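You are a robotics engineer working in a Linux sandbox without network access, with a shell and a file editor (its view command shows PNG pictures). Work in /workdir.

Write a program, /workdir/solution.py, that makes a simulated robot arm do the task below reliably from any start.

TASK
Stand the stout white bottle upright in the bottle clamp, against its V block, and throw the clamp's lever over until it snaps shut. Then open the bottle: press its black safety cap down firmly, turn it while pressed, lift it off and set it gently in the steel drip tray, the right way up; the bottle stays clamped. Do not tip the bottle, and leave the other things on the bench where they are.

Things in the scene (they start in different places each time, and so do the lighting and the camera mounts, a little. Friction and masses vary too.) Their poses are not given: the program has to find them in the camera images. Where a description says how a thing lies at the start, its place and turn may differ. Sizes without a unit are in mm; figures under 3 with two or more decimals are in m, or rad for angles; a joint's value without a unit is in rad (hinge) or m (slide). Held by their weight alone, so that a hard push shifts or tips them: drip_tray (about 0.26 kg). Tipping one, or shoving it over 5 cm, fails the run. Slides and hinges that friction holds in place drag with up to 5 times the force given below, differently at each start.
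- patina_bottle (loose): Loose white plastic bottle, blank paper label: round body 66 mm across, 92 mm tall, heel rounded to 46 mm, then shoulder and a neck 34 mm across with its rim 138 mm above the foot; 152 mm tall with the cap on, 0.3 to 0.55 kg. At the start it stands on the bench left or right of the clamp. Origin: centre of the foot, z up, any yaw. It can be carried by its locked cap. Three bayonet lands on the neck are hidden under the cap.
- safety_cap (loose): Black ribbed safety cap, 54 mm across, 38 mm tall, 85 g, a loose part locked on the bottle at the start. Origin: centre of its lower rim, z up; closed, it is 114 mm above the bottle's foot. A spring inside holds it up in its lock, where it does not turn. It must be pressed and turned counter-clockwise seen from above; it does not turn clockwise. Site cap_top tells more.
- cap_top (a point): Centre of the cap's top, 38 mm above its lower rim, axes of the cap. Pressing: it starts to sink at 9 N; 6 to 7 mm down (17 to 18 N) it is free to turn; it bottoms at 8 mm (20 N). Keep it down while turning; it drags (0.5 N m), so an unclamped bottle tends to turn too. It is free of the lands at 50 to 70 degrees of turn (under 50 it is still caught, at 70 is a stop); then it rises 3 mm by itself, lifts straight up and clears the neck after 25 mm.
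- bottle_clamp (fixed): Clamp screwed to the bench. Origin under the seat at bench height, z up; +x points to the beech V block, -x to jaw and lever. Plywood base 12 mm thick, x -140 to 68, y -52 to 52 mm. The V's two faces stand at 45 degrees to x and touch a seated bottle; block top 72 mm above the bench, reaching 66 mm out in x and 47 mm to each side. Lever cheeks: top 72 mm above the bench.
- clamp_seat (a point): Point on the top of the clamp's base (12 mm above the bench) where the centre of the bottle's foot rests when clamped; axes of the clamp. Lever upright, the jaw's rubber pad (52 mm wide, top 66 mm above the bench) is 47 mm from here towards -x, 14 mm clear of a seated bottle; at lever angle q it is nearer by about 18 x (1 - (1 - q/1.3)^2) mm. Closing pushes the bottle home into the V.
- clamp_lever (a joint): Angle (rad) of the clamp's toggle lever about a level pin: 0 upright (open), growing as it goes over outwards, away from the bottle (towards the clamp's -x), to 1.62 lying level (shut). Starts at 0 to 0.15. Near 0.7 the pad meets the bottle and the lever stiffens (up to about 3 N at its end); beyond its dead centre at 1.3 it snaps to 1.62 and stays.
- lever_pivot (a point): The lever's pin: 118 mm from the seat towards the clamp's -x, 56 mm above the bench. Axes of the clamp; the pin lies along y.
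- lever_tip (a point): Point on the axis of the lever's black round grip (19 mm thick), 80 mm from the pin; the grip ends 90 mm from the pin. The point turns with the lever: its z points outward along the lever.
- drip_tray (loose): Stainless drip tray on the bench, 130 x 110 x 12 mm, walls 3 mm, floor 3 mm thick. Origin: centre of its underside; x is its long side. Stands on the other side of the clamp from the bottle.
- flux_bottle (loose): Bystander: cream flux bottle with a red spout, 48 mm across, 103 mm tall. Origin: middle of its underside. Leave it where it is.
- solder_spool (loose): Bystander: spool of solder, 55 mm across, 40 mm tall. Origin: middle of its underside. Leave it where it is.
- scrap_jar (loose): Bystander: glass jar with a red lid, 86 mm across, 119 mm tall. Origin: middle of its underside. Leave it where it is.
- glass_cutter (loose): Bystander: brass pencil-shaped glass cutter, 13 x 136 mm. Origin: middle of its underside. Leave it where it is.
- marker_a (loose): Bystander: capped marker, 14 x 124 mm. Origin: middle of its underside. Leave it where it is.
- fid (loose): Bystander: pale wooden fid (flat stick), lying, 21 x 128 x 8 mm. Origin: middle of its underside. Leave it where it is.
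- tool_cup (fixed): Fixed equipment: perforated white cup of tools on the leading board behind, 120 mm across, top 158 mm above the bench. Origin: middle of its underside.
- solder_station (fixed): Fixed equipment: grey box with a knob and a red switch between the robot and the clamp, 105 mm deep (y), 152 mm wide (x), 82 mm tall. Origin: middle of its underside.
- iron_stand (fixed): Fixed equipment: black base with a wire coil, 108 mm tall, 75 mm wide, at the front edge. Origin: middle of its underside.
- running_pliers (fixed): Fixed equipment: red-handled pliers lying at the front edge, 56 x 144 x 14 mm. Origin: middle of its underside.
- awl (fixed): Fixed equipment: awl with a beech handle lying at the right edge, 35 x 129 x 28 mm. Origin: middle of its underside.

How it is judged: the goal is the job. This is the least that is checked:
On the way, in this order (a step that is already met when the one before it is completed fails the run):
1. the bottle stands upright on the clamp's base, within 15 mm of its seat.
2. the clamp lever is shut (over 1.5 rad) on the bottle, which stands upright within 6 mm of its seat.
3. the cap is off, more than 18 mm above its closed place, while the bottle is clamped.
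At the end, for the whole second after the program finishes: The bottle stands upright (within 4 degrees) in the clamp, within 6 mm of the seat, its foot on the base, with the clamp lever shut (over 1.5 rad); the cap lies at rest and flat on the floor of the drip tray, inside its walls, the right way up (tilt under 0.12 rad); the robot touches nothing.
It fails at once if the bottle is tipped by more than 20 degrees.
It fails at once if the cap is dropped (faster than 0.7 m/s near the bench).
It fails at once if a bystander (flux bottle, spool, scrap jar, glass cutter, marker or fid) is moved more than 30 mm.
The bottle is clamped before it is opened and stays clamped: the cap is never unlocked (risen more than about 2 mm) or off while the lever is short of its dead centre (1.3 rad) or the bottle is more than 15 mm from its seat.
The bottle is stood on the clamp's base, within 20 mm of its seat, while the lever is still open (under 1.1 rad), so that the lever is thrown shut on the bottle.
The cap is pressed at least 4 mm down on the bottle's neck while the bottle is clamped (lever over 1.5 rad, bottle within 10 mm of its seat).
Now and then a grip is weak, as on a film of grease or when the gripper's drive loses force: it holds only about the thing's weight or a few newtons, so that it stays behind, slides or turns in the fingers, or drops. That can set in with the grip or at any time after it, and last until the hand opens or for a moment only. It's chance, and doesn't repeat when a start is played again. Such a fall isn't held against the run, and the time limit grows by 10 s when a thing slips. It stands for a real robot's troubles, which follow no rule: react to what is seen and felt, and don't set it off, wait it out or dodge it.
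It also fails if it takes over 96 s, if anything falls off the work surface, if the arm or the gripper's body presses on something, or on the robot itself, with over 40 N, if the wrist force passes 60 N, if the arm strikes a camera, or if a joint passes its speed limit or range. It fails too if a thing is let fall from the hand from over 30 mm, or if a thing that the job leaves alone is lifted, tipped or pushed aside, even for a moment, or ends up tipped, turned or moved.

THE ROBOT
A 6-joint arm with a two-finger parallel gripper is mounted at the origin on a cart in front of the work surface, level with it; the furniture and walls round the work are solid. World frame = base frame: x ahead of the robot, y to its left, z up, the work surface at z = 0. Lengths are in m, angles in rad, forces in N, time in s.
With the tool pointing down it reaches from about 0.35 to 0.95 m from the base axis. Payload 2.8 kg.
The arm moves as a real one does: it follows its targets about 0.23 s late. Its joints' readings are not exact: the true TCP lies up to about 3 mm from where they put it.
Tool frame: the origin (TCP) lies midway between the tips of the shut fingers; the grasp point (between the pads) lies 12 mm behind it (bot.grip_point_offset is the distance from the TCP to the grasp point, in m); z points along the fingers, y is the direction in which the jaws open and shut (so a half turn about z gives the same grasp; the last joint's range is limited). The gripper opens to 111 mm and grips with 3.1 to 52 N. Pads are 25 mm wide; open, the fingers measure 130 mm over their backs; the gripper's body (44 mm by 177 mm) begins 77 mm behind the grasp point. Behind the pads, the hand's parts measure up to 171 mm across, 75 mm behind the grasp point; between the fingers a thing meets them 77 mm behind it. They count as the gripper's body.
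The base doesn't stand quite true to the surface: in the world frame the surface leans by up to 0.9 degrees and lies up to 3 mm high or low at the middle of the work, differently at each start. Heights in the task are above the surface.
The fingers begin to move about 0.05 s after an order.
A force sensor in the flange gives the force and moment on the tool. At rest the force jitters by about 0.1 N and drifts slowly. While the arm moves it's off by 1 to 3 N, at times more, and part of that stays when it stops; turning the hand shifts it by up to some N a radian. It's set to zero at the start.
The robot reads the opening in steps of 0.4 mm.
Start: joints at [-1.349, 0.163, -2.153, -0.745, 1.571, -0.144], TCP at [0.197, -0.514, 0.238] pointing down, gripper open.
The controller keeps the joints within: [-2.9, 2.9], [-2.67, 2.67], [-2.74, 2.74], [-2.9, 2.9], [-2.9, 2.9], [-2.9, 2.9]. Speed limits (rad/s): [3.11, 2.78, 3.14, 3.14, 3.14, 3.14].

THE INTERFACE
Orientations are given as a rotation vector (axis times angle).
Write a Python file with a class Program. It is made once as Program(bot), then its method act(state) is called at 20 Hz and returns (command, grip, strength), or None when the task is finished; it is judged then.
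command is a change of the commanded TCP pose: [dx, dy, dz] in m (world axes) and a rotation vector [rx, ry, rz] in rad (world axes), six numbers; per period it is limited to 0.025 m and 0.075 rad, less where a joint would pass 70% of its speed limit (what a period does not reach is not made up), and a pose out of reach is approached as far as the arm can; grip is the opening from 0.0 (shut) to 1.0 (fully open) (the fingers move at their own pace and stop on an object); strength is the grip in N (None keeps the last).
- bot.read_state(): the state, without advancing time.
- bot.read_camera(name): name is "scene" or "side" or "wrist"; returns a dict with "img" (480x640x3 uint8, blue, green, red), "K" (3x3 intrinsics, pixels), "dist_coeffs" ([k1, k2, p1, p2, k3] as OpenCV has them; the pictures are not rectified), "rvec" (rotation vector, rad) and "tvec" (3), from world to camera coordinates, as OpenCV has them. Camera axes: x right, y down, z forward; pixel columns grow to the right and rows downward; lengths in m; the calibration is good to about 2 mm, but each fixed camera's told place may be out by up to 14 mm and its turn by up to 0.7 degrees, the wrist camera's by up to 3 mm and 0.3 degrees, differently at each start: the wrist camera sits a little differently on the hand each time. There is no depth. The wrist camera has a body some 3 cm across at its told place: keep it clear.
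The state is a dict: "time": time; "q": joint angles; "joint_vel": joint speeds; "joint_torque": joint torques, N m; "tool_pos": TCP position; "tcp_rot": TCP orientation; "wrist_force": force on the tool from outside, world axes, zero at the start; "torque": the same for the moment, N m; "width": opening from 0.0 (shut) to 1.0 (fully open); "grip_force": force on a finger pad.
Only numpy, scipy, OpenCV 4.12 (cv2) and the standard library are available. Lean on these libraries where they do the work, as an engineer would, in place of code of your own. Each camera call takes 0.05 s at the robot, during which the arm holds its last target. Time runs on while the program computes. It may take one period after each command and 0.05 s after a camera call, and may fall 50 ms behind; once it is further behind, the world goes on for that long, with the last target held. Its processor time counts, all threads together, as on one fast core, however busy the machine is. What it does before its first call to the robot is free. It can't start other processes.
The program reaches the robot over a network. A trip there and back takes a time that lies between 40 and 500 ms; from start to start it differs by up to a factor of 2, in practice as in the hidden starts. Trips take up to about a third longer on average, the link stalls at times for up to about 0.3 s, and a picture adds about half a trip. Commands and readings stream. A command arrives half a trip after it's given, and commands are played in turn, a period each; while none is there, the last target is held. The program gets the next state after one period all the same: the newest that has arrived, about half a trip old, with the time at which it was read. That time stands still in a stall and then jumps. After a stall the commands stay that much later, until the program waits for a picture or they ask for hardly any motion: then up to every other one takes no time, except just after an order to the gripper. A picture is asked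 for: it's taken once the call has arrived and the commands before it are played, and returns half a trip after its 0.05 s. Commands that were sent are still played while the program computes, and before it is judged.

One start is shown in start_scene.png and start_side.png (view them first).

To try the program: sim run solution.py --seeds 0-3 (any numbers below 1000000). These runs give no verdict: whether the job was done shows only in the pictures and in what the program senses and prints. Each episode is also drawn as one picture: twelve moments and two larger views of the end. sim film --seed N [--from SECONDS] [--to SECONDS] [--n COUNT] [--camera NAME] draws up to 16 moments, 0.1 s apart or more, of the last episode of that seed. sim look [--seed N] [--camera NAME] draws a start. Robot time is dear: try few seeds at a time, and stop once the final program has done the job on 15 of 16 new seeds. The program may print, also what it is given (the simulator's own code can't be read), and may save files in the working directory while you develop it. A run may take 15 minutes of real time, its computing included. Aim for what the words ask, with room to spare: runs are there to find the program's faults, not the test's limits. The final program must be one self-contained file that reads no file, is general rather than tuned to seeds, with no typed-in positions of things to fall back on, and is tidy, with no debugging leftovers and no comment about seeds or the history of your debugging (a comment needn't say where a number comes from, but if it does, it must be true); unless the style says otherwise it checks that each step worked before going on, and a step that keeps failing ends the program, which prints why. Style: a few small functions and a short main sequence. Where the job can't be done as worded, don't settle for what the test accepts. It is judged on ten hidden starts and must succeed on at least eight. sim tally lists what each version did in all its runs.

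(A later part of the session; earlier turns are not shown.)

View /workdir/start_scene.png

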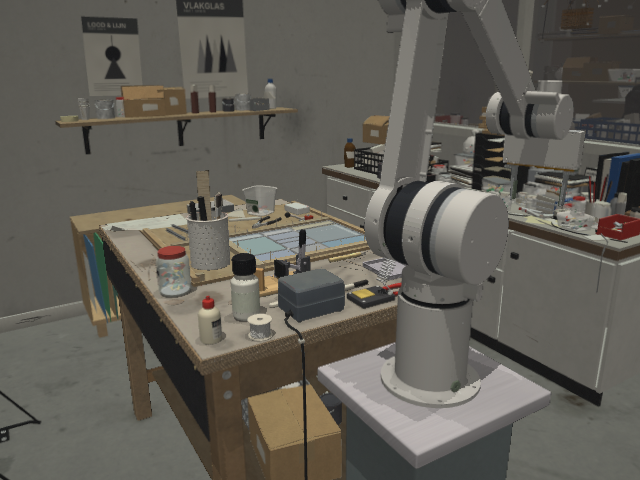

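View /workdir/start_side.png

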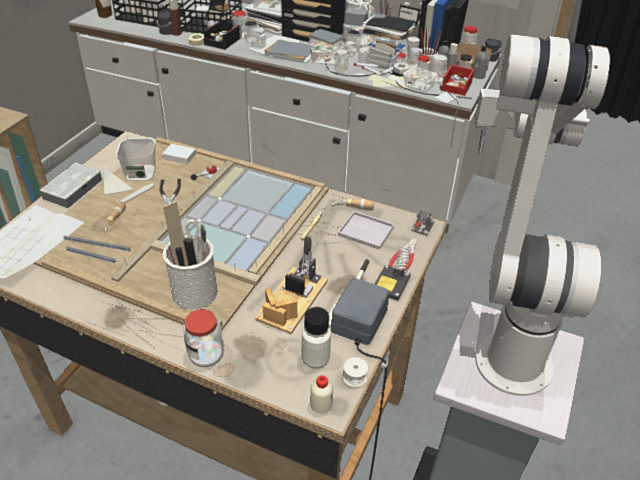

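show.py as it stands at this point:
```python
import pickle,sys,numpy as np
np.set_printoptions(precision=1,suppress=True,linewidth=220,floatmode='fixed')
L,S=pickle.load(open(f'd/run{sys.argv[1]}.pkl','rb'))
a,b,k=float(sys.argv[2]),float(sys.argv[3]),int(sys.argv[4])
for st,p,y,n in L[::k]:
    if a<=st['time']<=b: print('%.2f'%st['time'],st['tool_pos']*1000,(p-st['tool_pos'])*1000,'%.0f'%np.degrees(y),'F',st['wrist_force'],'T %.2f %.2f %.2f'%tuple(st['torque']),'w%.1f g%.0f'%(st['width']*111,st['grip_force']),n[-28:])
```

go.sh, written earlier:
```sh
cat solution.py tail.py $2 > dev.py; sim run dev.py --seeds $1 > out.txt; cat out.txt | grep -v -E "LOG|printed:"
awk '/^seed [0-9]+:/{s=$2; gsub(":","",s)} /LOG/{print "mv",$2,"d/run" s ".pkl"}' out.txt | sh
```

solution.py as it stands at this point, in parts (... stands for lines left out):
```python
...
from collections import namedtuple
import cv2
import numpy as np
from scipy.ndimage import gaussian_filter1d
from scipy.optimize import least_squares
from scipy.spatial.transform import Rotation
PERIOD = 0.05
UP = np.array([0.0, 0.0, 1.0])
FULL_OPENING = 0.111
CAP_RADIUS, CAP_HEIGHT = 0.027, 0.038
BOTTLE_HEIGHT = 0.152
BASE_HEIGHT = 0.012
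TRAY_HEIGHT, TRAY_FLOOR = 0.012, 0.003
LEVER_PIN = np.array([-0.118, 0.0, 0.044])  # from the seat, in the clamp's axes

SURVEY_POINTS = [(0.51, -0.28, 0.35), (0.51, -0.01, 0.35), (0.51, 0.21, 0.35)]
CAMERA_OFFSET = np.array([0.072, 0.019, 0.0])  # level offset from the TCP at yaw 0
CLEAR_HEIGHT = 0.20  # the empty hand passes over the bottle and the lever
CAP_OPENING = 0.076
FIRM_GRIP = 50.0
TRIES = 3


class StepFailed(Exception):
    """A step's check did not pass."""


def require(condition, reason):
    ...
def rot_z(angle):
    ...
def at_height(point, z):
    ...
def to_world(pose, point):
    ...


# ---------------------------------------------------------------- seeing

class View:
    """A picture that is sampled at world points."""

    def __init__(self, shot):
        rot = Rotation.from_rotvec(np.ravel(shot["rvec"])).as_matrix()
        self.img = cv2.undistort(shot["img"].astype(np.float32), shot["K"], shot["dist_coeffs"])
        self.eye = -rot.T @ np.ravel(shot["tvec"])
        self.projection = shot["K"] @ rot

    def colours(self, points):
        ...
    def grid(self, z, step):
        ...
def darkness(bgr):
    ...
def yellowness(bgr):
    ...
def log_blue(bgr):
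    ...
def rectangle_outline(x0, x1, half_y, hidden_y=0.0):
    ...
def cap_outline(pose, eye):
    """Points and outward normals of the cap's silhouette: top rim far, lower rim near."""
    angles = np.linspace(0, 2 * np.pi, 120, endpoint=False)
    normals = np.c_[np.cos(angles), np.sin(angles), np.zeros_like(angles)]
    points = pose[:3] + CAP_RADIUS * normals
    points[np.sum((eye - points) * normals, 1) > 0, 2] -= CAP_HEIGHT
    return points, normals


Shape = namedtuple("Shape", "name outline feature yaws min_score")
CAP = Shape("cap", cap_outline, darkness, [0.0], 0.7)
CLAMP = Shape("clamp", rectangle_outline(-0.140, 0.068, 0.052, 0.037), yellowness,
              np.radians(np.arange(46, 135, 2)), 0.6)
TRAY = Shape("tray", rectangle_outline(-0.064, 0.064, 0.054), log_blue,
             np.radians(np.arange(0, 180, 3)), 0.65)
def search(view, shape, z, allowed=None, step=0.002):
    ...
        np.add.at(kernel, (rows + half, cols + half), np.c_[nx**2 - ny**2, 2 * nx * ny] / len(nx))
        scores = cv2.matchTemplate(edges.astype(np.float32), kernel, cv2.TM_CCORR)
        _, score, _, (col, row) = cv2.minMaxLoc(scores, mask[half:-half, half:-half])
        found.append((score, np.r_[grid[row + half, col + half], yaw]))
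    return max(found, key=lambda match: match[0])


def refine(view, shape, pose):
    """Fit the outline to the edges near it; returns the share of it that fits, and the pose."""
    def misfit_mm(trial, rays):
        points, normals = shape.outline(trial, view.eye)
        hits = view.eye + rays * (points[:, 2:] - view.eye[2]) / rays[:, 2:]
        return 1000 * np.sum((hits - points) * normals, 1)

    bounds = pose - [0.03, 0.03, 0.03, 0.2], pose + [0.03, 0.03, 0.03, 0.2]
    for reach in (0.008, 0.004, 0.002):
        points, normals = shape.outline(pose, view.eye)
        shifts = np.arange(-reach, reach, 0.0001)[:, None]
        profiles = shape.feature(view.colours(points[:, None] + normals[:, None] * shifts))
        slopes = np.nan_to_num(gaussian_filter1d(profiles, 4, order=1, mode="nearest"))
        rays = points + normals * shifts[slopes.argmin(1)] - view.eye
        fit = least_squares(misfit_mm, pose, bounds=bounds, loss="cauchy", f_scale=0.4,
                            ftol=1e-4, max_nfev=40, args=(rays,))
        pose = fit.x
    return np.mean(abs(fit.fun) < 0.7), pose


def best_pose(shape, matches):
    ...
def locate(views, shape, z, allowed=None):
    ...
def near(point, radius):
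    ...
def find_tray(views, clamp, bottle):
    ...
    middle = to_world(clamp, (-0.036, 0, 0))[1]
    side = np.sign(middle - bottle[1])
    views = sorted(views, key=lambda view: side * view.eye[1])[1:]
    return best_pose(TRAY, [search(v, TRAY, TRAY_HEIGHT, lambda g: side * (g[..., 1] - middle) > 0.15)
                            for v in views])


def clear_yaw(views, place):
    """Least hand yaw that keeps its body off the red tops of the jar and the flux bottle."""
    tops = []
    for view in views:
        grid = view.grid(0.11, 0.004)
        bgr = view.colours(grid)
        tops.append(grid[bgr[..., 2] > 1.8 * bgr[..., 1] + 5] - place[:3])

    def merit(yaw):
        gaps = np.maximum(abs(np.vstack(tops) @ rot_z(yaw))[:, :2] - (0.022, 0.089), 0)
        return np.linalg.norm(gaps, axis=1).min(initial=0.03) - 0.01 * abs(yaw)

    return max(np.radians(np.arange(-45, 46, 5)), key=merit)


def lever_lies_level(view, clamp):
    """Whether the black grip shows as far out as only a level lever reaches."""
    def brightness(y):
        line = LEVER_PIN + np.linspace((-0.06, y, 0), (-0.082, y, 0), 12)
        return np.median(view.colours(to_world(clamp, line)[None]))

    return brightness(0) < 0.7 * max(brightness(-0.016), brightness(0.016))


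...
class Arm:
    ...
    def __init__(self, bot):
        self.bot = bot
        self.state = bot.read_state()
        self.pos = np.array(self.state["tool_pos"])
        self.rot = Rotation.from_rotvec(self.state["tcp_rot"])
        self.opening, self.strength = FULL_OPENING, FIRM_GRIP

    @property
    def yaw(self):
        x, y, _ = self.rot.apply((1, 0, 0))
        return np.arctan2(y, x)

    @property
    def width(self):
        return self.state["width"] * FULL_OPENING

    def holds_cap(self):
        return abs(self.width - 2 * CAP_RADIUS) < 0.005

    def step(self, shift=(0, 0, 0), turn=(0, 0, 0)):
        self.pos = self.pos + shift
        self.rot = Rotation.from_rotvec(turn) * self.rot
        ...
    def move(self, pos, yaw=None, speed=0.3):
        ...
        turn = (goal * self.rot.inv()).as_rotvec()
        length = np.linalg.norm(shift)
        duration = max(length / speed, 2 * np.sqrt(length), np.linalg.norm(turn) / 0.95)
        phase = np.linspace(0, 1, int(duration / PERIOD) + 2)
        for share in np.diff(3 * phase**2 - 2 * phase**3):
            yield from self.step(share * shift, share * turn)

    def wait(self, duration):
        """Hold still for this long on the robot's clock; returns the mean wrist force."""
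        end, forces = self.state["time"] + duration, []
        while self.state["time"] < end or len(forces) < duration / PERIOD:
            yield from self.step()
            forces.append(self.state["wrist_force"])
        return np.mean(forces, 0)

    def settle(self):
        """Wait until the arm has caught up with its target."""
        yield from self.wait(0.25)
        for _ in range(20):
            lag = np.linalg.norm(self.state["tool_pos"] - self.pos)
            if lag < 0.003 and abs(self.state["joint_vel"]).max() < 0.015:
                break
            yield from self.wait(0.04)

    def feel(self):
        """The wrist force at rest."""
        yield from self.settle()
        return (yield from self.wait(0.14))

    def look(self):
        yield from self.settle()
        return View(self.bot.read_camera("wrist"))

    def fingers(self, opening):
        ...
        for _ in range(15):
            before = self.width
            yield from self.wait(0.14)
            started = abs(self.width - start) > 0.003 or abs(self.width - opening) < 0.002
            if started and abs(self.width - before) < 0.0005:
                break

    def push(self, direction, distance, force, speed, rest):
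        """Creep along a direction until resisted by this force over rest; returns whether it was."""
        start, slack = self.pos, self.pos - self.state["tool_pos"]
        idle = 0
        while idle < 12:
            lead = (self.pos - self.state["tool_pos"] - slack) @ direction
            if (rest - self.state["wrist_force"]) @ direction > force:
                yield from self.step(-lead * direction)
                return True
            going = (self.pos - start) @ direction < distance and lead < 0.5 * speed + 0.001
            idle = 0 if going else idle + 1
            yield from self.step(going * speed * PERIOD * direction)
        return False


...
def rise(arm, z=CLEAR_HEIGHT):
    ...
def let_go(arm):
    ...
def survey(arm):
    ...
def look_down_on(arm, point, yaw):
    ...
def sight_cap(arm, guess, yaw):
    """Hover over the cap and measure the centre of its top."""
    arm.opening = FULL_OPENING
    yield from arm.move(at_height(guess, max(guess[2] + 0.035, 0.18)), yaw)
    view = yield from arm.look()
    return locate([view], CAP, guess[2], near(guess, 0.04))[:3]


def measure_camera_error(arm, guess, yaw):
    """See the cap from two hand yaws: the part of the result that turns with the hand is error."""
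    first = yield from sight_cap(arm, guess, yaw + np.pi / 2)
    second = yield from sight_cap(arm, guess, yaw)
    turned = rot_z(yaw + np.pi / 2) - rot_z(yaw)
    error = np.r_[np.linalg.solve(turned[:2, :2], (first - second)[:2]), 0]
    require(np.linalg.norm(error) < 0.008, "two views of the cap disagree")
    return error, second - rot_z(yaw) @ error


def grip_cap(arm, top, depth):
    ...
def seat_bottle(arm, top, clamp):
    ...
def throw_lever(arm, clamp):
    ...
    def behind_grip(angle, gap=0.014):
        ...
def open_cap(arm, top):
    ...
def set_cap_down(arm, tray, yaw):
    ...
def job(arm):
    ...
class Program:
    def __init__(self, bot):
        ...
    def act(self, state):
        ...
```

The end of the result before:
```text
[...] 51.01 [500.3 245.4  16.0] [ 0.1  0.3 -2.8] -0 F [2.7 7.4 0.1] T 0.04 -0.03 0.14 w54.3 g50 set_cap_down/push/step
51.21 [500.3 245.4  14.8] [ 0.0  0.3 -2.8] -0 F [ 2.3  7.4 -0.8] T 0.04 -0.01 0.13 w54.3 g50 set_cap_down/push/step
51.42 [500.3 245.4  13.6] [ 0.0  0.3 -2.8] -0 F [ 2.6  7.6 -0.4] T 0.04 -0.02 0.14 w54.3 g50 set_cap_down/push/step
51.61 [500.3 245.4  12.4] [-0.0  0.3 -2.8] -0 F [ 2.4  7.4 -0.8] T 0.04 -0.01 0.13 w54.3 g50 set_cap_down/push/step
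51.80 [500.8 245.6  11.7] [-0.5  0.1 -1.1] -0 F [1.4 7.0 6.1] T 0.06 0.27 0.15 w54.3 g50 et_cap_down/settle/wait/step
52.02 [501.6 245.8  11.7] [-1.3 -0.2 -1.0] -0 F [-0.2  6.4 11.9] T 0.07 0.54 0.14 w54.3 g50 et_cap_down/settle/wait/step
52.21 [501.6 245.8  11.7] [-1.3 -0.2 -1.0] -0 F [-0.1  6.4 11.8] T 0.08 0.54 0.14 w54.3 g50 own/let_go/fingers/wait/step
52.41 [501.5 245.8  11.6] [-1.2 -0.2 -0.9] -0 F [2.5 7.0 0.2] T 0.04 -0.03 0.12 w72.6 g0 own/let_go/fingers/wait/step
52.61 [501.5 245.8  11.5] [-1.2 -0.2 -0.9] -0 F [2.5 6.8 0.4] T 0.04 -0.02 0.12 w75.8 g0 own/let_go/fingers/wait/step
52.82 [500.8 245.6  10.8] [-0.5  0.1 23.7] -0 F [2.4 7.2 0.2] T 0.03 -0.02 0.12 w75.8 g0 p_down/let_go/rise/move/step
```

```bash
cd /workdir; cat > ed.py <<'E'
s=open('solution.py').read()
def rep(a,b):
    global s
    assert s.count(a)==1,a
    s=s.replace(a,b)
def between(a,b,new):
    global s
    i=s.index(a); j=s.index(b,i); s=s[:i]+new+s[j:]
rep("FIRM_GRIP = 50.0\n","FIRM_GRIP, CARRY_GRIP = 50.0, 20.0\nBOTTLE_BITE, CAP_BITE = 0.034, 0.026  # fingertips below the cap's top\nCREEP = 0.006  # speed when feeling for a contact\nSENSOR_TO_PADS = 0.2\n")
between("    points = pose[:3] + CAP_RADIUS * normals","def refine(",'''    points = pose[:3] + 0.0268 * normals
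    facing = np.sum((eye - points) * normals, 1) > 0
    points[:, 2] -= np.where(facing, CAP_HEIGHT, 0.002)
    return points, normals


# symmetry: 1 if the feature is higher inside the outline, 2 if it may be higher on either side.
Shape = namedtuple("Shape", "name outline feature symmetry yaws min_score")
CAP = Shape("cap", cap_outline, darkness, 1, [0.0], 0.6)
CLAMP = Shape("clamp", rectangle_outline(-0.140, 0.068, 0.052, 0.037), yellowness, 1,
              np.radians(np.arange(46, 135, 2)), 0.6)
TRAY = Shape("tray", rectangle_outline(-0.064, 0.064, 0.054), log_blue, 2,
             np.radians(np.arange(0, 180, 3)), 0.6)


def search(view, shape, z, allowed=None, step=0.002):
    """Score and pose at height z where edge directions agree best with the shape's outline."""
    def channels(directions):
        power = directions ** shape.symmetry
        return np.stack([power.real, power.imag], -1).astype(np.float32)

    grid = view.grid(z, step)
    plan = cv2.GaussianBlur(shape.feature(view.colours(grid)), (0, 0), 0.8)
    gy, gx = np.nan_to_num(np.gradient(plan))
    edges = channels(-(gx + 1j * gy) / np.sqrt(gx**2 + gy**2 + 0.04**2))
    mask = np.ones(plan.shape, np.uint8) if allowed is None else allowed(grid).astype(np.uint8)
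    found = []
    for yaw in shape.yaws:
        points, normals = shape.outline(np.array([0, 0, 0, yaw]), UP)
        cols, rows, _ = np.rint(points / step).astype(int).T
        half = max(abs(cols).max(), abs(rows).max())
        kernel = np.zeros((2 * half + 1, 2 * half + 1, 2), np.float32)
        np.add.at(kernel, (rows + half, cols + half), channels(normals @ (1, 1j, 0)) / len(rows))
        scores = cv2.matchTemplate(edges, kernel, cv2.TM_CCORR)
        _, score, _, (col, row) = cv2.minMaxLoc(scores, mask[half:-half, half:-half])
        found.append((score, np.r_[grid[row + half, col + half], yaw]))
    return max(found, key=lambda match: match[0])


''')
between("def clear_yaw(","def lever_lies_level",'''def clear_yaw(views, clamp, place):
    """Least yaw that keeps a lowered hand off the clamp, its bottle and the red-topped bystanders."""
    tall = [cap_outline(clamp, UP)[0]]
    for view in views:
        grid = view.grid(0.11, 0.004)
        bgr = view.colours(grid)
        tall.append(grid[bgr[..., 2] > 1.8 * bgr[..., 1] + 5])
    tall, low = np.vstack(tall), CLAMP.outline(clamp, UP)[0]

    def room(points, yaw, half_size, enough):
        gaps = np.maximum(abs((points - place[:3]) @ rot_z(yaw))[:, :2] - half_size, 0)
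        return np.linalg.norm(gaps, axis=1).min(initial=enough) / enough

    def merit(yaw):
        body, fingers = room(tall, yaw, (0.022, 0.089), 0.03), room(low, yaw, (0.013, 0.048), 0.015)
        return min(body, fingers) - 0.15 * abs(yaw)

    return max(np.radians(np.arange(-80, 81, 5)), key=merit)


''')
rep("        self.opening, self.strength = FULL_OPENING, FIRM_GRIP\n","""        self.opening, self.strength = FULL_OPENING, FIRM_GRIP
        self.holding = None  # name of what the fingers should be holding
        self.camera_error = np.zeros(3)  # level offset of what the camera sees, at yaw 0
""")
between("    def holds_cap(self)","    def move(",'''    @property
    def side_force(self):
        """Level force on the pads, from the wrist's moment, which is steadier than its force."""
        return np.cross(UP, self.state["torque"]) / SENSOR_TO_PADS

    def step(self, shift=(0, 0, 0), turn=(0, 0, 0)):
        if self.holding:
            require(abs(self.width - 2 * CAP_RADIUS) < 0.005, f"the {self.holding} is not in the hand")
        self.pos = self.pos + shift
        self.rot = Rotation.from_rotvec(turn) * self.rot
        yield np.r_[shift, turn].astype(float)

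''')
between("    def wait(self","    def settle(",'''    def wait(self, duration):
        """Hold still for this long on the robot's clock; returns the mean load."""
        end, loads = self.state["time"] + duration, []
        while self.state["time"] < end or len(loads) < duration / PERIOD:
            yield from self.step()
            loads.append(self.load)
        return np.mean(loads, 0)

''')
between("    @property\n    def side_force","    def step(",'''    @property
    def load(self):
        """Force on the pads and moment about the vertical.

        The level part of the force comes from the wrist's moment, which is the steadier reading.
        """
        moment = self.state["torque"]
        level = np.cross(UP, moment)[:2] / SENSOR_TO_PADS
        return np.r_[level, self.state["wrist_force"][2], moment[2]]

''')
rep('"""The wrist force at rest."""','"""The load at rest."""')
rep('''        return View(self.bot.read_camera("wrist"))''','''        return View(self.bot.read_camera("wrist"), rot_z(self.yaw) @ self.camera_error)''')
rep("def __init__(self, shot):","def __init__(self, shot, error):")
rep('''np.ravel(shot["tvec"])''','''np.ravel(shot["tvec"]) - error''')
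between("    def push(self","class Program",'''    def give_way(self, rest):
        """One period's level shift that eases a sideways load."""
        side = at_height(self.load - rest, 0)
        return 0.00015 * PERIOD * (np.clip(side, -15, 15) - np.clip(side, -2, 2))

    def push(self, direction, distance, force, rest, speed=CREEP):
        """Creep along a direction until resisted by this force over rest; returns whether it was."""
        start, slack = self.pos, self.pos - self.state["tool_pos"]
        moved_at = self.state["time"]
        while self.state["time"] < moved_at + 0.6:
            lead = (self.pos - self.state["tool_pos"] - slack) @ direction
            if (rest - self.load)[:3] @ direction > force:
                yield from self.step(-lead * direction)
                return True
            going = (self.pos - start) @ direction < distance and lead < 0.5 * speed + 0.002
            yield from self.step(going * speed * PERIOD * direction + self.give_way(rest))
            if going:
                moved_at = self.state["time"]
        return False

    def twist(self, angle, moment, rest):
        """Turn counter-clockwise by the angle, or until resisted by this moment."""
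        for _ in range(45):
            if (rest - self.load)[3] > moment:
                lag = (self.rot * Rotation.from_rotvec(self.state["tcp_rot"]).inv()).magnitude()
                yield from self.move(self.pos, self.yaw - lag / 2)
                break
            yield from self.step(self.give_way(rest), angle / 45 * UP)
        yield from self.settle()


# ---------------------------------------------------------------- looking around

def rise(arm):
    yield from arm.move(at_height(arm.pos, max(CLEAR_HEIGHT, arm.pos[2])))


def survey(arm):
    arm.opening = FULL_OPENING
    views = []
    for point in SURVEY_POINTS:
        yield from arm.move(np.array(point), 0.0)
        views.append((yield from arm.look()))
    return views


def hand_yaw(clamp):
    """The yaw at which the jaws open along the clamp."""
    return clamp[3] - np.pi / 2


def look_down_on(arm, point, yaw):
    arm.opening = FULL_OPENING
    yield from arm.move(at_height(point, CLEAR_HEIGHT) - rot_z(yaw) @ CAMERA_OFFSET, yaw)
    return (yield from arm.look())


def sight_clamp(arm, guess):
    view = yield from look_down_on(arm, to_world(guess, (-0.02, 0, 0)), hand_yaw(guess))
    return best_pose(CLAMP, [refine(view, CLAMP, guess)])


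def sight_cap(arm, guess, yaw):
    """Hover over the cap and measure the centre of its top."""
    arm.opening = FULL_OPENING
    yield from arm.move(at_height(guess, CLEAR_HEIGHT), yaw)
    view = yield from arm.look()
    return locate([view], CAP, guess[2], near(guess, 0.04))[:3]


def find_cap(arm, guess, fallen_height):
    """Look for the cap where it should be, then all over the bench at the height it would fall to."""
    try:
        return (yield from sight_cap(arm, guess, arm.yaw))
    except StepFailed:
        views = yield from survey(arm)
        return at_height(locate(views, CAP, fallen_height), fallen_height)


def measure_camera_error(arm, guess, yaw):
    """See the cap from two hand yaws: the part of the result that turns with the hand is error."""
    first = yield from sight_cap(arm, guess, yaw + np.pi / 2)
    second = yield from sight_cap(arm, guess, yaw)
    turned = rot_z(yaw + np.pi / 2) - rot_z(yaw)
    error = np.r_[np.linalg.solve(turned[:2, :2], (first - second)[:2]), 0]
    require(np.linalg.norm(error) < 0.01, "two views of the cap disagree")
    return error


# ---------------------------------------------------------------- the job

def grip_cap(arm, top, bite, name):
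    """Grip the cap with the fingertips this far below its top; returns the load before it."""
    arm.opening, arm.strength = CAP_OPENING, FIRM_GRIP
    yield from arm.move(at_height(top, arm.pos[2]))
    yield from arm.move(top - bite * UP, speed=0.1)
    rest = yield from arm.feel()
    yield from arm.fingers(0.0)
    arm.holding = name
    return rest


def let_go(arm):
    arm.holding = None
    yield from arm.settle()
    yield from arm.fingers(max(CAP_OPENING, arm.opening))
    yield from rise(arm)


def lower_near(arm, top, bite):
    """Bring the held cap's top to just above its goal, allowing for any slide in the fingers."""
    arm.strength = CARRY_GRIP
    yield from arm.move(top + 0.006 * UP, speed=0.12)
    view = yield from arm.look()
    guess = arm.pos + bite * UP
    score, held = max((refine(view, CAP, np.r_[guess - slide * UP, 0]) for slide in (0, 0.012, 0.024)),
                      key=lambda match: match[0])
    print("held", score, held[:3] - guess)
    require(score > 0.35, f"the {arm.holding} has turned in the fingers")
    yield from arm.move(arm.pos + (top[2] + 0.006 - held[2]) * UP, speed=0.05)


def set_down(arm):
    rest = yield from arm.feel()
    landed = yield from arm.push(-UP, 0.02, 6.0 if arm.holding == "bottle" else 2.5, rest)
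    yield from let_go(arm)


def sight_seated(arm, clamp, yaw, tolerance):
    goal = to_world(clamp, BOTTLE_HEIGHT * UP)
    top = yield from sight_cap(arm, goal, yaw)
    print("seated", top - goal)
    require(np.linalg.norm(top - goal) < tolerance, "the bottle is not on its seat")
    return top


def seat_bottle(arm, bottle, clamp):
    """Carry the bottle by its cap into the clamp, slide it up to the V block and stand it there."""
    top = yield from find_cap(arm, bottle, hand_yaw(clamp), BOTTLE_HEIGHT)
    entry = to_world(clamp, (-0.005, 0, BOTTLE_HEIGHT))
    past_lever = (top - entry) @ rot_z(clamp[3])[:, 0] < -0.05
    height = entry[2] - BOTTLE_BITE + (0.165 if past_lever else 0.095)
    yield from grip_cap(arm, top, BOTTLE_BITE, "bottle")
    yield from arm.move(at_height(top, height), speed=0.15)
    yield from arm.move(at_height(entry, height), speed=0.16)
    yield from lower_near(arm, entry, BOTTLE_BITE)
    rest = yield from arm.feel()
    arm.strength = FIRM_GRIP
    yield from arm.push(rot_z(clamp[3])[:, 0], 0.008, 1.0, rest)
    yield from set_down(arm, 6.0)
    yield from sight_seated(arm, clamp, arm.yaw, 0.01)


def throw_lever(arm, clamp):
    """Sweep the shut fingertips round the pin, behind the lever's grip."""
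    def behind_grip(angle, gap=0.008):
        contact = Rotation.from_euler("y", -angle).apply((0.0095, 0, 0.070))
        return to_world(clamp, LEVER_PIN + contact + (gap, 0, 0))

    start = behind_grip(0.0, 0.03)
    arm.opening = 0.0
    yield from arm.move(at_height(start, CLEAR_HEIGHT), hand_yaw(clamp))
    yield from arm.fingers(0.0)
    yield from arm.move(start, speed=0.12)
    yield from arm.move(behind_grip(0.0), speed=0.04)
    for angle in np.linspace(0, 1.5, 50):
        yield from arm.step(behind_grip(angle) - arm.pos)
    yield from arm.settle()
    yield from rise(arm)
    view = yield from look_down_on(arm, to_world(clamp, (-0.1, 0, 0)), hand_yaw(clamp))
    require(lever_lies_level(view, clamp), "the lever did not snap shut")


def open_cap(arm, top):
    """Press the cap to the bottom, turn it free and lift it off the neck."""
    rest = yield from grip_cap(arm, top, CAP_BITE, "cap")
    pressed = yield from arm.push(-UP, 0.016, 23.0, rest)
    require(pressed, "the fingers slid down the cap")
    yield from arm.settle()
    yield from arm.twist(CAP_TURN, 1.0, rest)
    arm.strength = CARRY_GRIP
    caught = yield from arm.push(UP, 0.014, 10.0, rest)
    require(not caught, "the cap is still locked")
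    yield from arm.move(top + (0.05 - CAP_BITE) * UP, speed=0.04)


def cap_to_tray(arm, views, clamp, tray):
    """Take the cap off the bottle, or up from where it fell, and set it in the tray."""
    closed = to_world(clamp, BOTTLE_HEIGHT * UP)
    goal = at_height(tray, clamp[2] - BASE_HEIGHT + TRAY_FLOOR + CAP_HEIGHT)
    top = yield from find_cap(arm, closed, hand_yaw(clamp) - CAP_TURN / 2, CAP_HEIGHT)
    if top[2] > closed[2] - 0.02:
        print("seated", top - closed)
        require(np.linalg.norm((top - closed)[:2]) < 0.007, "the bottle is not clamped on its seat")
        yield from open_cap(arm, top)
    else:
        yield from arm.move(arm.pos, clear_yaw(views, clamp, top))
        yield from grip_cap(arm, top, CAP_BITE, "cap")
        yield from rise(arm)
    yield from arm.move(at_height(goal, arm.pos[2]), clear_yaw(views, clamp, goal), speed=0.18)
    yield from lower_near(arm, goal + 0.003 * UP, CAP_BITE)
    yield from set_down(arm, 2.5)
    top = yield from sight_cap(arm, goal, arm.yaw)
    print("final", top - goal)
    require(np.all(abs(top - goal) < (0.018, 0.018, 0.012)), "the cap does not lie in the tray")


def attempt(step, arm, *args):
    """Run a step; if one of its checks fails, let go and start it again."""
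    for _ in range(TRIES):
        try:
            return (yield from step(arm, *args))
        except StepFailed as failure:
            print(f"{arm.state['time']:.1f} s, {step.__name__}: {failure}")
            yield from let_go(arm)
    raise StepFailed(f"{step.__name__} failed {TRIES} times")


def find_things(arm):
    views = yield from survey(arm)
    bottle = at_height(locate(views, CAP, BOTTLE_HEIGHT), BOTTLE_HEIGHT)
    clamp = locate(views[1:2], CLAMP, BASE_HEIGHT)
    tray = find_tray(views, clamp, bottle)
    clamp = yield from sight_clamp(arm, clamp)
    return views, bottle, clamp, tray


def job(arm):
    views, bottle, clamp, tray = yield from attempt(find_things, arm)
    arm.camera_error = yield from attempt(measure_camera_error, arm, bottle, hand_yaw(clamp))
    clamp[:3] -= rot_z(hand_yaw(clamp)) @ arm.camera_error
    tray[:3] -= arm.camera_error
    yield from attempt(seat_bottle, arm, bottle, clamp)
    yield from attempt(throw_lever, arm, clamp)
    yield from attempt(cap_to_tray, arm, views, clamp, tray)
    print("Done: the bottle is clamped and its cap lies in the tray.")


''')
between("def find_cap(","def measure_camera_error",'''def find_cap(arm, guess, yaw, fallen_height):
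    """Look for the cap where it should be, then all over the bench at the height it would fall to."""
    try:
        return (yield from sight_cap(arm, guess, yaw))
    except StepFailed:
        views = yield from survey(arm)
    guess = at_height(locate(views, CAP, fallen_height), fallen_height)
    return (yield from sight_cap(arm, guess, yaw))


''')
between("def set_down(","def sight_seated",'''def set_down(arm, force):
    """Creep down until the load is borne, then let go. A weak grip slides instead of resisting."""
    rest = yield from arm.feel()
    yield from arm.push(-UP, 0.018, force, rest)
    yield from let_go(arm)


''')
rep("TRIES = 3","CAP_TURN = np.radians(63)\nTRIES = 3")
rep("yield from arm.move(top + (0.05 - CAP_BITE) * UP, speed=0.04)","yield from arm.move(arm.pos + 0.042 * UP, speed=0.04)")
open('solution.py','w').write(s)
E
python3 ed.py; sh go.sh 2-5
```

```text
seed 2: ran (67.58 s, 1.05 s of it while the program computed)
  peaks (forces smoothed over 0.04 s; joint_speed as a share of its limit): {'wrist_N': 38.2, 'joint_speed': 0.62}
      5.6 cap [0.95 0.35 0.46] [ 0.4187 -0.2666  0.1448  0.    ]
      5.6 clamp [0.98] [0.5354 0.1195 0.0121 1.6519]
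      5.6 tray [0.76 0.92] [0.5477 0.2777 0.012  0.    ]
      8.2 clamp [0.98] [0.5352 0.12   0.0114 1.6501]
      10.8 cap [0.93] [ 0.4244 -0.2701  0.1472  0.    ]
      13.3 cap [0.96] [ 0.4199 -0.2667  0.1475  0.    ]
      13.7 cap [0.98] [ 0.4239 -0.2662  0.1474  0.    ]
    held 0.9666666666666667 [ 0.0001 -0.0008 -0.0012]
      28.2 cap [0.94] [0.5375 0.1184 0.1637 0.    ]
    seated [-0.0017 -0.0021  0.0003]
      37.9 cap [0.95] [0.5374 0.1193 0.1637 0.    ]
    seated [-0.0017 -0.0012  0.0004]
    43.5 s, cap_to_tray: the fingers slid down the cap
      45.8 cap [0.96] [0.5376 0.1192 0.1638 0.    ]
    seated [-0.0016 -0.0013  0.0004]
    held 0.95 [ 0.     -0.0004  0.0015]
      66.0 cap [0.97] [0.5531 0.2774 0.042  0.    ]
    final [ 0.0014 -0.0004  0.0017]
    Done: the bottle is clamped and its cap lies in the tray.
seed 3: ran (59.43 s, 1.09 s of it while the program computed)
  peaks (forces smoothed over 0.04 s; joint_speed as a share of its limit): {'wrist_N': 42.68, 'joint_speed': 0.63}
      5.4 cap [0.92 0.45 0.37] [ 0.468  -0.3832  0.1441  0.    ]
      5.4 clamp [0.98] [0.5658 0.0457 0.0087 1.3973]
      5.4 tray [0.92 0.86] [0.4784 0.2538 0.012  0.2094]
      8.2 clamp [0.99] [0.5662 0.046  0.009  1.3972]
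      10.8 cap [0.97] [ 0.4701 -0.384   0.1468  0.    ]
      13.3 cap [0.95] [ 0.4697 -0.3815  0.1477  0.    ]
      13.8 cap [0.94] [ 0.4711 -0.3825  0.1476  0.    ]
    held 0.9916666666666667 [ 0.0001 -0.0013  0.0011]
      27.7 cap [0.95] [0.5648 0.0429 0.1629 0.    ]
    seated [-0.0028 -0.0021  0.0019]
      37.2 cap [0.98] [0.5649 0.044  0.1628 0.    ]
    seated [-0.0028 -0.0009  0.0018]
    held 0.975 [ 0.0005 -0.0005  0.0015]
      57.8 cap [1.] [0.4816 0.253  0.0397 0.    ]
    final [ 0.0016 -0.0001  0.0017]
    Done: the bottle is clamped and its cap lies in the tray.
seed 4: ran (60.34 s, 1.08 s of it while the program computed)
  peaks (forces smoothed over 0.04 s; joint_speed as a share of its limit): {'wrist_N': 46.51, 'joint_speed': 0.55}
      5.6 cap [1.   0.41 0.32] [ 0.5683 -0.2746  0.1525  0.    ]
      5.6 clamp [1.] [0.5798 0.0423 0.011  1.4529]
      5.6 tray [0.52 0.9 ] [0.4879 0.2699 0.012  0.2094]
      8.4 clamp [0.99] [0.5801 0.0425 0.0108 1.453 ]
      10.9 cap [0.93] [ 0.5688 -0.2763  0.1524  0.    ]
      13.4 cap [0.95] [ 0.5682 -0.2746  0.1526  0.    ]
      13.9 cap [0.96] [ 0.5693 -0.2752  0.1525  0.    ]
    held 0.775 [ 0.0002 -0.001   0.0014]
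      27.4 cap [0.93] [0.582  0.041  0.1636 0.    ]
    seated [ 0.0008 -0.0009  0.0007]
      37.0 cap [0.97] [0.582  0.0423 0.1635 0.    ]
    seated [0.0008 0.0004 0.0007]
    held 0.95 [-0.0003 -0.0001  0.0016]
      58.8 cap [0.95] [0.4896 0.2697 0.0396 0.    ]
    final [ 0.0005  0.0003 -0.0002]
    Done: the bottle is clamped and its cap lies in the tray.
seed 5: ran (60.48 s, 1.09 s of it while the program computed)
  peaks (forces smoothed over 0.04 s; joint_speed as a share of its limit): {'wrist_N': 45.44, 'joint_speed': 0.43}
      5.8 cap [0.4  0.96 1.  ] [0.584  0.1952 0.1543 0.    ]
      5.8 clamp [0.98] [0.5868 0.0599 0.0092 1.4408]
      5.8 tray [0.46 0.82] [ 0.5235 -0.2698  0.012   0.0524]
      8.6 clamp [0.98] [0.5865 0.0602 0.009  1.441 ]
      11.2 cap [0.91] [0.5835 0.1962 0.1533 0.    ]
      13.7 cap [0.97] [0.5834 0.195  0.1521 0.    ]
      14.2 cap [0.95] [0.5829 0.1957 0.1521 0.    ]
    held 0.8083333333333333 [ 0.0001 -0.0005  0.0016]
      25.2 cap [0.94] [0.5847 0.0585 0.1623 0.    ]
    seated [-0.0013 -0.0023  0.0012]
      34.5 cap [0.98] [0.5851 0.0594 0.1622 0.    ]
    seated [-0.0009 -0.0015  0.0012]
    held 0.9 [ 0.0001 -0.0007  0.0021]
      58.9 cap [0.98] [ 0.5246 -0.2713  0.0343  0.    ]
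    final [ 0.0017 -0.002  -0.0037]
    Done: the bottle is clamped and its cap lies in the tray.
seed 2 drawn, picture: /workdir/pics/film_21_2.png
seed 3 drawn, picture: /workdir/pics/film_21_3.png
seed 4 drawn, picture: /workdir/pics/film_21_4.png
seed 5 drawn, picture: /workdir/pics/film_21_5.png
4 run
```

```bash
cd /workdir; cat > pk.py <<'E'
import pickle,sys,numpy as np,itertools
for s in sys.argv[1:]:
    L,S=pickle.load(open(f'd/run{s}.pkl','rb')); out=[]
    key=lambda l:'/'.join([n for n in l[3].split('/') if n not in('step','wait')][-2:])
    for k,g in itertools.groupby(L,key):
        g=list(g); F=np.array([np.r_[-l[0]['torque'][1]/.2,l[0]['torque'][0]/.2,l[0]['wrist_force'][2]] for l in g]); i=np.linalg.norm(F,axis=1).argmax()
        if np.linalg.norm(F[i])>12 and 'let_go/fin' not in k: out.append('%.1f %s %s'%(g[i][0]['time'],k,np.rint(F[i]).astype(int)))
    print(s,' | '.join(out))
E
python3 pk.py 2 3 4 5; python3 show.py 2 39.5 43.6 6;  python3 show.py 4 38.8 49 3
```

```text
2 26.2 let_go/settle [-7 -7 12] | 50.0 open_cap/push [-10   3  24] | 50.2 open_cap/settle [-17   1  34] | 50.5 open_cap/twist [-17   1  35] | 52.6 twist/settle [ 0  0 23] | 53.8 open_cap/push [ 0  0 23] | 57.7 open_cap/move [12  0 -5]
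3 25.9 let_go/settle [-10  -1   8] | 41.5 open_cap/push [-14   4  26] | 41.8 open_cap/settle [-20   3  37] | 42.0 open_cap/twist [-20   3  37] | 44.2 twist/settle [-1 -1 18] | 45.5 open_cap/push [-1 -1 18] | 49.0 open_cap/move [11 -3 -6]
4 41.6 open_cap/push [-12   0  26] | 42.0 open_cap/settle [-21  -1  41] | 42.3 open_cap/twist [-14  -1  32] | 44.6 twist/settle [ 1  2 23] | 45.8 open_cap/push [ 1  2 22] | 49.8 open_cap/move [12  3 -5]
5 23.4 let_go/settle [-7 -7 10] | 39.0 open_cap/push [-12   2  24] | 39.3 open_cap/settle [-21   0  41] | 39.7 open_cap/twist [-15   1  32] | 42.0 twist/settle [-1 -1 23] | 43.4 open_cap/push [-1 -1 22] | 55.5 let_go/settle [-3  2 20]
39.57 [537.5 119.8 138.8] [-0.1 -0.5 -1.1] -27 F [-0.0  0.7 -0.8] T -0.01 -0.00 0.01 w75.8 g0 p/grip_cap/fingers/wait/step
39.88 [537.3 119.8 138.4] [ 0.1 -0.5 -0.7] -27 F [-0.2  1.0  0.1] T -0.07 0.09 -0.00 w54.7 g1 p/grip_cap/fingers/wait/step
40.17 [537.4 119.4 138.4] [ 0.0 -0.1 -1.3] -27 F [-1.1  6.2  1.1] T 1.23 0.18 -0.18 w53.5 g50 p_to_tray/open_cap/push/step
40.48 [538.0 119.1 138.4] [-0.5  0.4 -3.1] -27 F [1.4 4.5 0.6] T 0.81 -0.33 -0.11 w53.9 g12 p_to_tray/open_cap/push/step
40.77 [537.8 119.0 136.5] [-0.3  0.6 -3.0] -27 F [2.8 6.5 0.8] T 1.10 -0.62 -0.11 w53.9 g12 p_to_tray/open_cap/push/step
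41.07 [537.7 119.0 134.8] [-0.2  0.8 -3.1] -27 F [3.1 6.4 0.7] T 1.16 -0.59 -0.11 w53.9 g12 p_to_tray/open_cap/push/step
41.38 [537.8 119.0 132.9] [-0.2  0.9 -3.0] -27 F [2.5 6.5 0.8] T 1.15 -0.58 -0.11 w53.9 g12 p_to_tray/open_cap/push/step
41.67 [537.8 119.0 131.2] [-0.3  1.1 -3.0] -27 F [2.8 6.3 1.0] T 1.14 -0.58 -0.11 w53.9 g12 p_to_tray/open_cap/push/step
41.97 [537.9 119.0 129.3] [-0.3  1.3 -3.0] -27 F [2.5 6.9 0.8] T 1.11 -0.58 -0.13 w53.9 g12 p_to_tray/open_cap/push/step
42.27 [538.0 119.0 127.5] [-0.3  1.4 -3.0] -27 F [2.4 5.9 1.9] T 1.08 -0.57 -0.12 w53.9 g12 p_to_tray/open_cap/push/step
42.58 [538.0 119.0 125.6] [-0.3  1.6 -2.9] -27 F [3.3 6.3 2.1] T 1.05 -0.53 -0.11 w53.9 g12 p_to_tray/open_cap/push/step
42.88 [538.0 119.0 123.8] [-0.3  1.7 -2.3] -27 F [2.9 5.5 1.4] T 1.01 -0.53 -0.11 w53.9 g12 p_to_tray/open_cap/push/step
43.17 [538.0 119.0 122.2] [-0.3  1.8 -0.7] -27 F [2.3 5.9 1.3] T 1.02 -0.53 -0.11 w53.9 g12 p_to_tray/open_cap/push/step
43.48 [538.1 119.0 122.1] [-0.3  1.9 -0.6] -27 F [2.2 5.7 1.0] T 0.98 -0.48 -0.11 w53.9 g12 empt/let_go/settle/wait/step
38.83 [582.3  41.8 138.6] [-0.3  0.5 -1.1] -38 F [ 2.0 -1.0 -0.5] T -0.03 -0.08 0.00 w75.8 g0 p/grip_cap/fingers/wait/step
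39.07 [582.2  41.8 138.2] [-0.1  0.4 -0.7] -38 F [ 2.1 -0.7 -0.9] T -0.02 -0.08 0.00 w62.7 g0 p/grip_cap/fingers/wait/step
39.22 [582.2  41.9 138.2] [-0.1  0.4 -0.7] -38 F [0.6 0.4 1.1] T 0.28 0.18 0.17 w54.3 g50 p/grip_cap/fingers/wait/step
39.37 [582.2  41.9 138.2] [-0.2  0.4 -0.7] -38 F [1.0 0.5 1.1] T 0.28 0.19 0.18 w54.3 g50 p/grip_cap/fingers/wait/step
39.52 [582.2  41.9 138.2] [-0.2  0.4 -1.6] -38 F [0.7 0.6 1.0] T 0.29 0.19 0.16 w54.3 g50 p_to_tray/open_cap/push/step
39.67 [582.2  41.9 138.2] [-0.2  0.4 -2.5] -38 F [0.5 0.7 1.2] T 0.28 0.19 0.17 w54.3 g50 p_to_tray/open_cap/push/step
39.82 [582.5  41.8 138.2] [-0.6  0.5 -3.3] -38 F [-6.2 -0.4  9.3] T 0.01 1.57 0.16 w54.3 g50 p_to_tray/open_cap/push/step
39.96 [582.6  41.8 137.5] [-0.8  0.5 -3.6] -38 F [-5.1 -0.7 11.2] T 0.02 1.39 0.14 w54.3 g50 p_to_tray/open_cap/push/step
40.12 [582.6  41.8 136.7] [-0.9  0.5 -3.7] -38 F [-5.8 -0.7 12.1] T 0.01 1.49 0.15 w54.3 g50 p_to_tray/open_cap/push/step
40.19 [582.6  41.8 136.3] [-1.0  0.5 -4.2] -38 F [-5.7 -0.7 12.7] T 0.02 1.50 0.15 w54.3 g50 p_to_tray/open_cap/push/step
40.42 [582.6  41.8 135.3] [-1.2  0.5 -4.0] -38 F [-5.8 -1.2 14.2] T -0.00 1.56 0.16 w54.3 g50 p_to_tray/open_cap/push/step
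40.57 [582.6  41.8 134.8] [-1.3  0.5 -4.5] -38 F [-5.9 -1.6 15.0] T -0.02 1.61 0.17 w54.3 g50 p_to_tray/open_cap/push/step
40.72 [582.6  41.8 134.2] [-1.5  0.5 -4.8] -38 F [-5.6 -1.6 15.6] T -0.01 1.61 0.17 w54.3 g50 p_to_tray/open_cap/push/step
40.87 [582.7  41.8 133.5] [-1.6  0.5 -4.9] -38 F [-5.5 -1.6 16.4] T -0.02 1.60 0.18 w54.3 g50 p_to_tray/open_cap/push/step
41.02 [582.6  41.8 132.7] [-1.8  0.5 -5.1] -38 F [-5.8 -1.1 17.7] T 0.00 1.63 0.18 w54.3 g50 p_to_tray/open_cap/push/step
41.16 [582.7  41.8 132.1] [-1.9  0.5 -5.3] -38 F [-6.5 -0.9 18.1] T 0.01 1.66 0.17 w54.3 g50 p_to_tray/open_cap/push/step
41.31 [582.7  41.8 131.3] [-2.1  0.5 -5.5] -38 F [-6.0 -1.1 19.0] T 0.01 1.67 0.18 w54.3 g50 p_to_tray/open_cap/push/step
41.47 [582.7  41.8 130.6] [-2.3  0.5 -5.6] -38 F [-6.0 -1.3 19.8] T -0.00 1.71 0.18 w54.3 g50 p_to_tray/open_cap/push/step
41.62 [582.8  41.8 130.0] [-2.5  0.5 -0.7] -38 F [-10.0  -1.4  26.3] T -0.01 2.47 0.20 w54.3 g50 p_to_tray/open_cap/push/step
41.77 [583.2  41.7 130.0] [-2.9  0.5 -0.6] -38 F [-15.3  -1.9  35.1] T -0.08 3.53 0.24 w54.3 g50 ay/open_cap/settle/wait/step
41.92 [583.4  41.7 129.9] [-3.1  0.5 -0.5] -38 F [-18.9  -2.6  41.3] T -0.22 4.23 0.25 w54.3 g50 ay/open_cap/settle/wait/step
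42.06 [583.4  41.7 129.9] [-3.1  0.5 -0.6] -38 F [-18.6  -2.8  41.3] T -0.21 4.23 0.24 w54.3 g50 ay/open_cap/settle/wait/step
42.22 [583.3  41.7 129.9] [-3.0  0.5 -0.6] -38 F [-15.3  -2.2  37.2] T -0.16 3.57 0.22 w54.3 g50 ay/open_cap/settle/wait/step
42.37 [583.1  41.7 130.0] [-3.0  0.5 -0.6] -35 F [-10.2  -2.0  31.8] T -0.12 2.57 0.20 w54.3 g50 _to_tray/open_cap/twist/step
42.50 [583.1  41.8 130.0] [-3.2  0.5 -0.6] -31 F [-9.7 -1.9 32.0] T -0.10 2.52 0.21 w54.3 g50 _to_tray/open_cap/twist/step
42.67 [583.1  41.8 130.0] [-3.4  0.5 -0.7] -27 F [-5.5 -1.3 28.4] T 0.05 1.61 -0.18 w54.3 g50 _to_tray/open_cap/twist/step
42.82 [583.1  41.8 130.0] [-3.5  0.5 -0.7] -23 F [-0.2 -0.5 24.8] T 0.21 0.71 -0.20 w54.3 g50 _to_tray/open_cap/twist/step
42.97 [583.1  41.8 130.0] [-3.5  0.5 -0.7] -19 F [ 1.7  0.4 21.9] T 0.25 0.31 -0.22 w54.3 g50 _to_tray/open_cap/twist/step
43.12 [583.1  41.8 130.0] [-3.6  0.5 -0.7] -14 F [ 4.0  0.1 21.6] T 0.22 0.06 -0.19 w54.3 g50 _to_tray/open_cap/twist/step
43.26 [583.2  41.8 130.0] [-3.6  0.5 -0.7] -10 F [ 3.9 -1.3 21.1] T 0.18 -0.02 -0.18 w54.3 g50 _to_tray/open_cap/twist/step
43.42 [583.2  41.8 130.0] [-3.6  0.5 -0.7] -6 F [ 3.7 -1.0 22.6] T 0.15 -0.07 -0.20 w54.3 g50 _to_tray/open_cap/twist/step
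43.56 [583.1  41.8 130.0] [-3.6  0.5 -0.7] -2 F [ 5.7 -1.1 22.1] T 0.14 -0.12 -0.18 w54.3 g50 _to_tray/open_cap/twist/step
43.72 [583.2  41.8 130.0] [-3.6  0.5 -0.7] 2 F [ 6.2 -0.1 21.3] T 0.16 -0.14 -0.20 w54.3 g50 _to_tray/open_cap/twist/step
43.87 [583.2  41.8 130.1] [-3.6  0.5 -0.7] 7 F [ 6.5 -1.5 20.3] T 0.21 -0.17 -0.16 w54.3 g50 _to_tray/open_cap/twist/step
44.01 [583.2  41.8 130.1] [-3.6  0.5 -0.7] 11 F [ 6.9  0.1 21.9] T 0.25 -0.16 -0.16 w54.3 g50 _to_tray/open_cap/twist/step
44.17 [583.2  41.8 130.1] [-3.6  0.5 -0.7] 15 F [ 7.3 -0.6 22.5] T 0.27 -0.17 -0.16 w54.3 g50 _to_tray/open_cap/twist/step
44.31 [583.2  41.8 130.0] [-3.6  0.5 -0.7] 19 F [ 5.7  0.2 21.3] T 0.27 -0.19 -0.15 w54.3 g50 _to_tray/open_cap/twist/step
44.47 [583.2  41.8 130.1] [-3.6  0.5 -0.7] 23 F [ 6.8  0.4 21.9] T 0.29 -0.21 -0.15 w54.3 g50 _to_tray/open_cap/twist/step
44.61 [583.2  41.8 130.0] [-3.6  0.5 -0.7] 25 F [ 7.9  0.0 22.4] T 0.31 -0.21 -0.13 w54.3 g50 n_cap/twist/settle/wait/step
44.77 [583.2  41.8 130.1] [-3.6  0.5 -0.7] 25 F [ 8.2 -0.0 22.2] T 0.35 -0.21 -0.12 w54.3 g50 n_cap/twist/settle/wait/step
44.92 [583.2  41.8 130.1] [-3.6  0.4 -0.7] 25 F [ 7.1  1.6 22.5] T 0.44 -0.18 -0.15 w54.3 g50 n_cap/twist/settle/wait/step
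45.07 [583.2  41.8 130.1] [-3.6  0.4 -0.7] 25 F [ 7.3  1.4 21.9] T 0.43 -0.19 -0.11 w54.3 g50 n_cap/twist/settle/wait/step
45.22 [583.2  41.8 130.1] [-3.6  0.4 -0.7] 25 F [ 7.4  0.9 21.7] T 0.43 -0.17 -0.12 w54.3 g50 n_cap/twist/settle/wait/step
45.37 [583.2  41.8 130.0] [-3.6  0.4 -0.7] 25 F [ 7.5  0.8 22.1] T 0.43 -0.19 -0.13 w54.3 g50 n_cap/twist/settle/wait/step
45.52 [583.2  41.8 130.1] [-3.6  0.5 -0.7] 25 F [ 7.5  1.0 21.8] T 0.44 -0.19 -0.14 w54.3 g50 n_cap/twist/settle/wait/step
45.66 [583.2  41.8 130.1] [-3.6  0.5 -0.7] 25 F [ 7.3  0.8 21.9] T 0.44 -0.20 -0.14 w54.3 g50 n_cap/twist/settle/wait/step
45.82 [583.2  41.8 130.0] [-3.6  0.4 -0.4] 25 F [ 7.3  1.2 22.2] T 0.43 -0.19 -0.14 w54.3 g50 p_to_tray/open_cap/push/step
45.97 [583.1  41.8 130.0] [-3.5  0.4  0.6] 25 F [ 7.8  1.2 18.5] T 0.45 -0.37 0.04 w54.7 g20 p_to_tray/open_cap/push/step
46.11 [583.1  41.8 130.0] [-3.5  0.4  1.4] 25 F [ 7.7  1.2 18.2] T 0.46 -0.35 0.03 w54.7 g20 p_to_tray/open_cap/push/step
46.27 [583.1  41.8 130.8] [-3.6  0.5  1.6] 25 F [ 7.5  1.1 17.4] T 0.47 -0.36 0.03 w54.7 g20 p_to_tray/open_cap/push/step
46.42 [583.0  41.8 131.6] [-3.4  0.5  1.6] 25 F [10.3  1.1 16.4] T 0.45 -0.81 0.03 w54.7 g20 p_to_tray/open_cap/push/step
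46.57 [582.9  41.9 132.4] [-3.2  0.5  1.8] 25 F [12.6  1.0 15.2] T 0.48 -1.27 0.02 w54.7 g20 p_to_tray/open_cap/push/step
46.72 [582.7  41.9 133.2] [-2.9  0.5  1.9] 25 F [15.4  1.8 14.6] T 0.47 -1.77 0.02 w54.7 g20 p_to_tray/open_cap/push/step
46.87 [582.5  41.9 133.9] [-2.6  0.5  2.1] 25 F [18.1  1.9 13.5] T 0.45 -2.17 0.03 w54.7 g20 p_to_tray/open_cap/push/step
47.02 [582.3  41.9 134.5] [-2.1  0.5  2.3] 25 F [20.0  0.6 12.6] T 0.36 -2.57 0.01 w54.7 g20 p_to_tray/open_cap/push/step
47.16 [581.7  41.9 134.8] [-1.4  0.5  3.0] 25 F [17.0 -1.1 12.2] T 0.13 -2.10 0.07 w54.7 g20 p_to_tray/open_cap/push/step
47.27 [581.4  41.9 135.1] [-0.9  0.5  3.6] 25 F [16.9 -1.5 11.5] T 0.08 -2.07 0.07 w54.7 g20 p_to_tray/open_cap/push/step
47.47 [580.9  41.9 135.6] [-0.2  0.4  3.9] 25 F [19.0 -1.6 10.7] T 0.08 -2.52 0.06 w54.7 g20 p_to_tray/open_cap/push/step
47.61 [580.7  41.9 135.9] [0.3 0.4 4.5] 25 F [20.2 -1.0  9.3] T 0.10 -2.76 0.06 w54.7 g20 p_to_tray/open_cap/push/step
47.77 [580.6  41.9 136.4] [0.6 0.4 4.4] 25 F [18.9 -1.3  8.7] T 0.10 -2.52 0.06 w54.7 g20 p_to_tray/open_cap/push/step
47.91 [580.6  42.0 137.0] [0.9 0.4 4.4] 25 F [18.7 -0.1  7.9] T 0.14 -2.49 0.06 w54.7 g20 p_to_tray/open_cap/push/step
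48.06 [580.7  42.0 137.5] [1.0 0.4 4.5] 25 F [18.5  0.1  7.6] T 0.16 -2.37 0.08 w54.7 g20 p_to_tray/open_cap/push/step
48.22 [580.7  41.9 138.0] [1.2 0.4 4.6] 25 F [17.5 -0.3  6.0] T 0.17 -2.19 0.07 w54.7 g20 p_to_tray/open_cap/push/step
48.37 [580.7  41.9 138.5] [1.4 0.4 4.4] 25 F [16.9  0.2  5.7] T 0.18 -2.09 0.08 w54.7 g20 p_to_tray/open_cap/push/step
48.51 [580.7  42.0 138.7] [1.5 0.4 4.4] 25 F [17.2  0.2  5.3] T 0.20 -2.01 0.09 w54.7 g20 p_to_tray/open_cap/push/step
48.67 [580.8  41.9 139.1] [1.7 0.4 4.4] 25 F [16.2  0.4  5.1] T 0.19 -1.90 0.08 w54.7 g20 p_to_tray/open_cap/push/step
48.82 [580.8  41.9 139.3] [1.8 0.4 4.2] 25 F [15.6  0.7  4.8] T 0.22 -1.81 0.10 w54.7 g20 p_to_tray/open_cap/push/step
48.97 [580.8  41.9 139.4] [1.9 0.4 4.1] 25 F [15.1  0.4  4.8] T 0.22 -1.69 0.09 w54.7 g20 p_to_tray/open_cap/push/step
```

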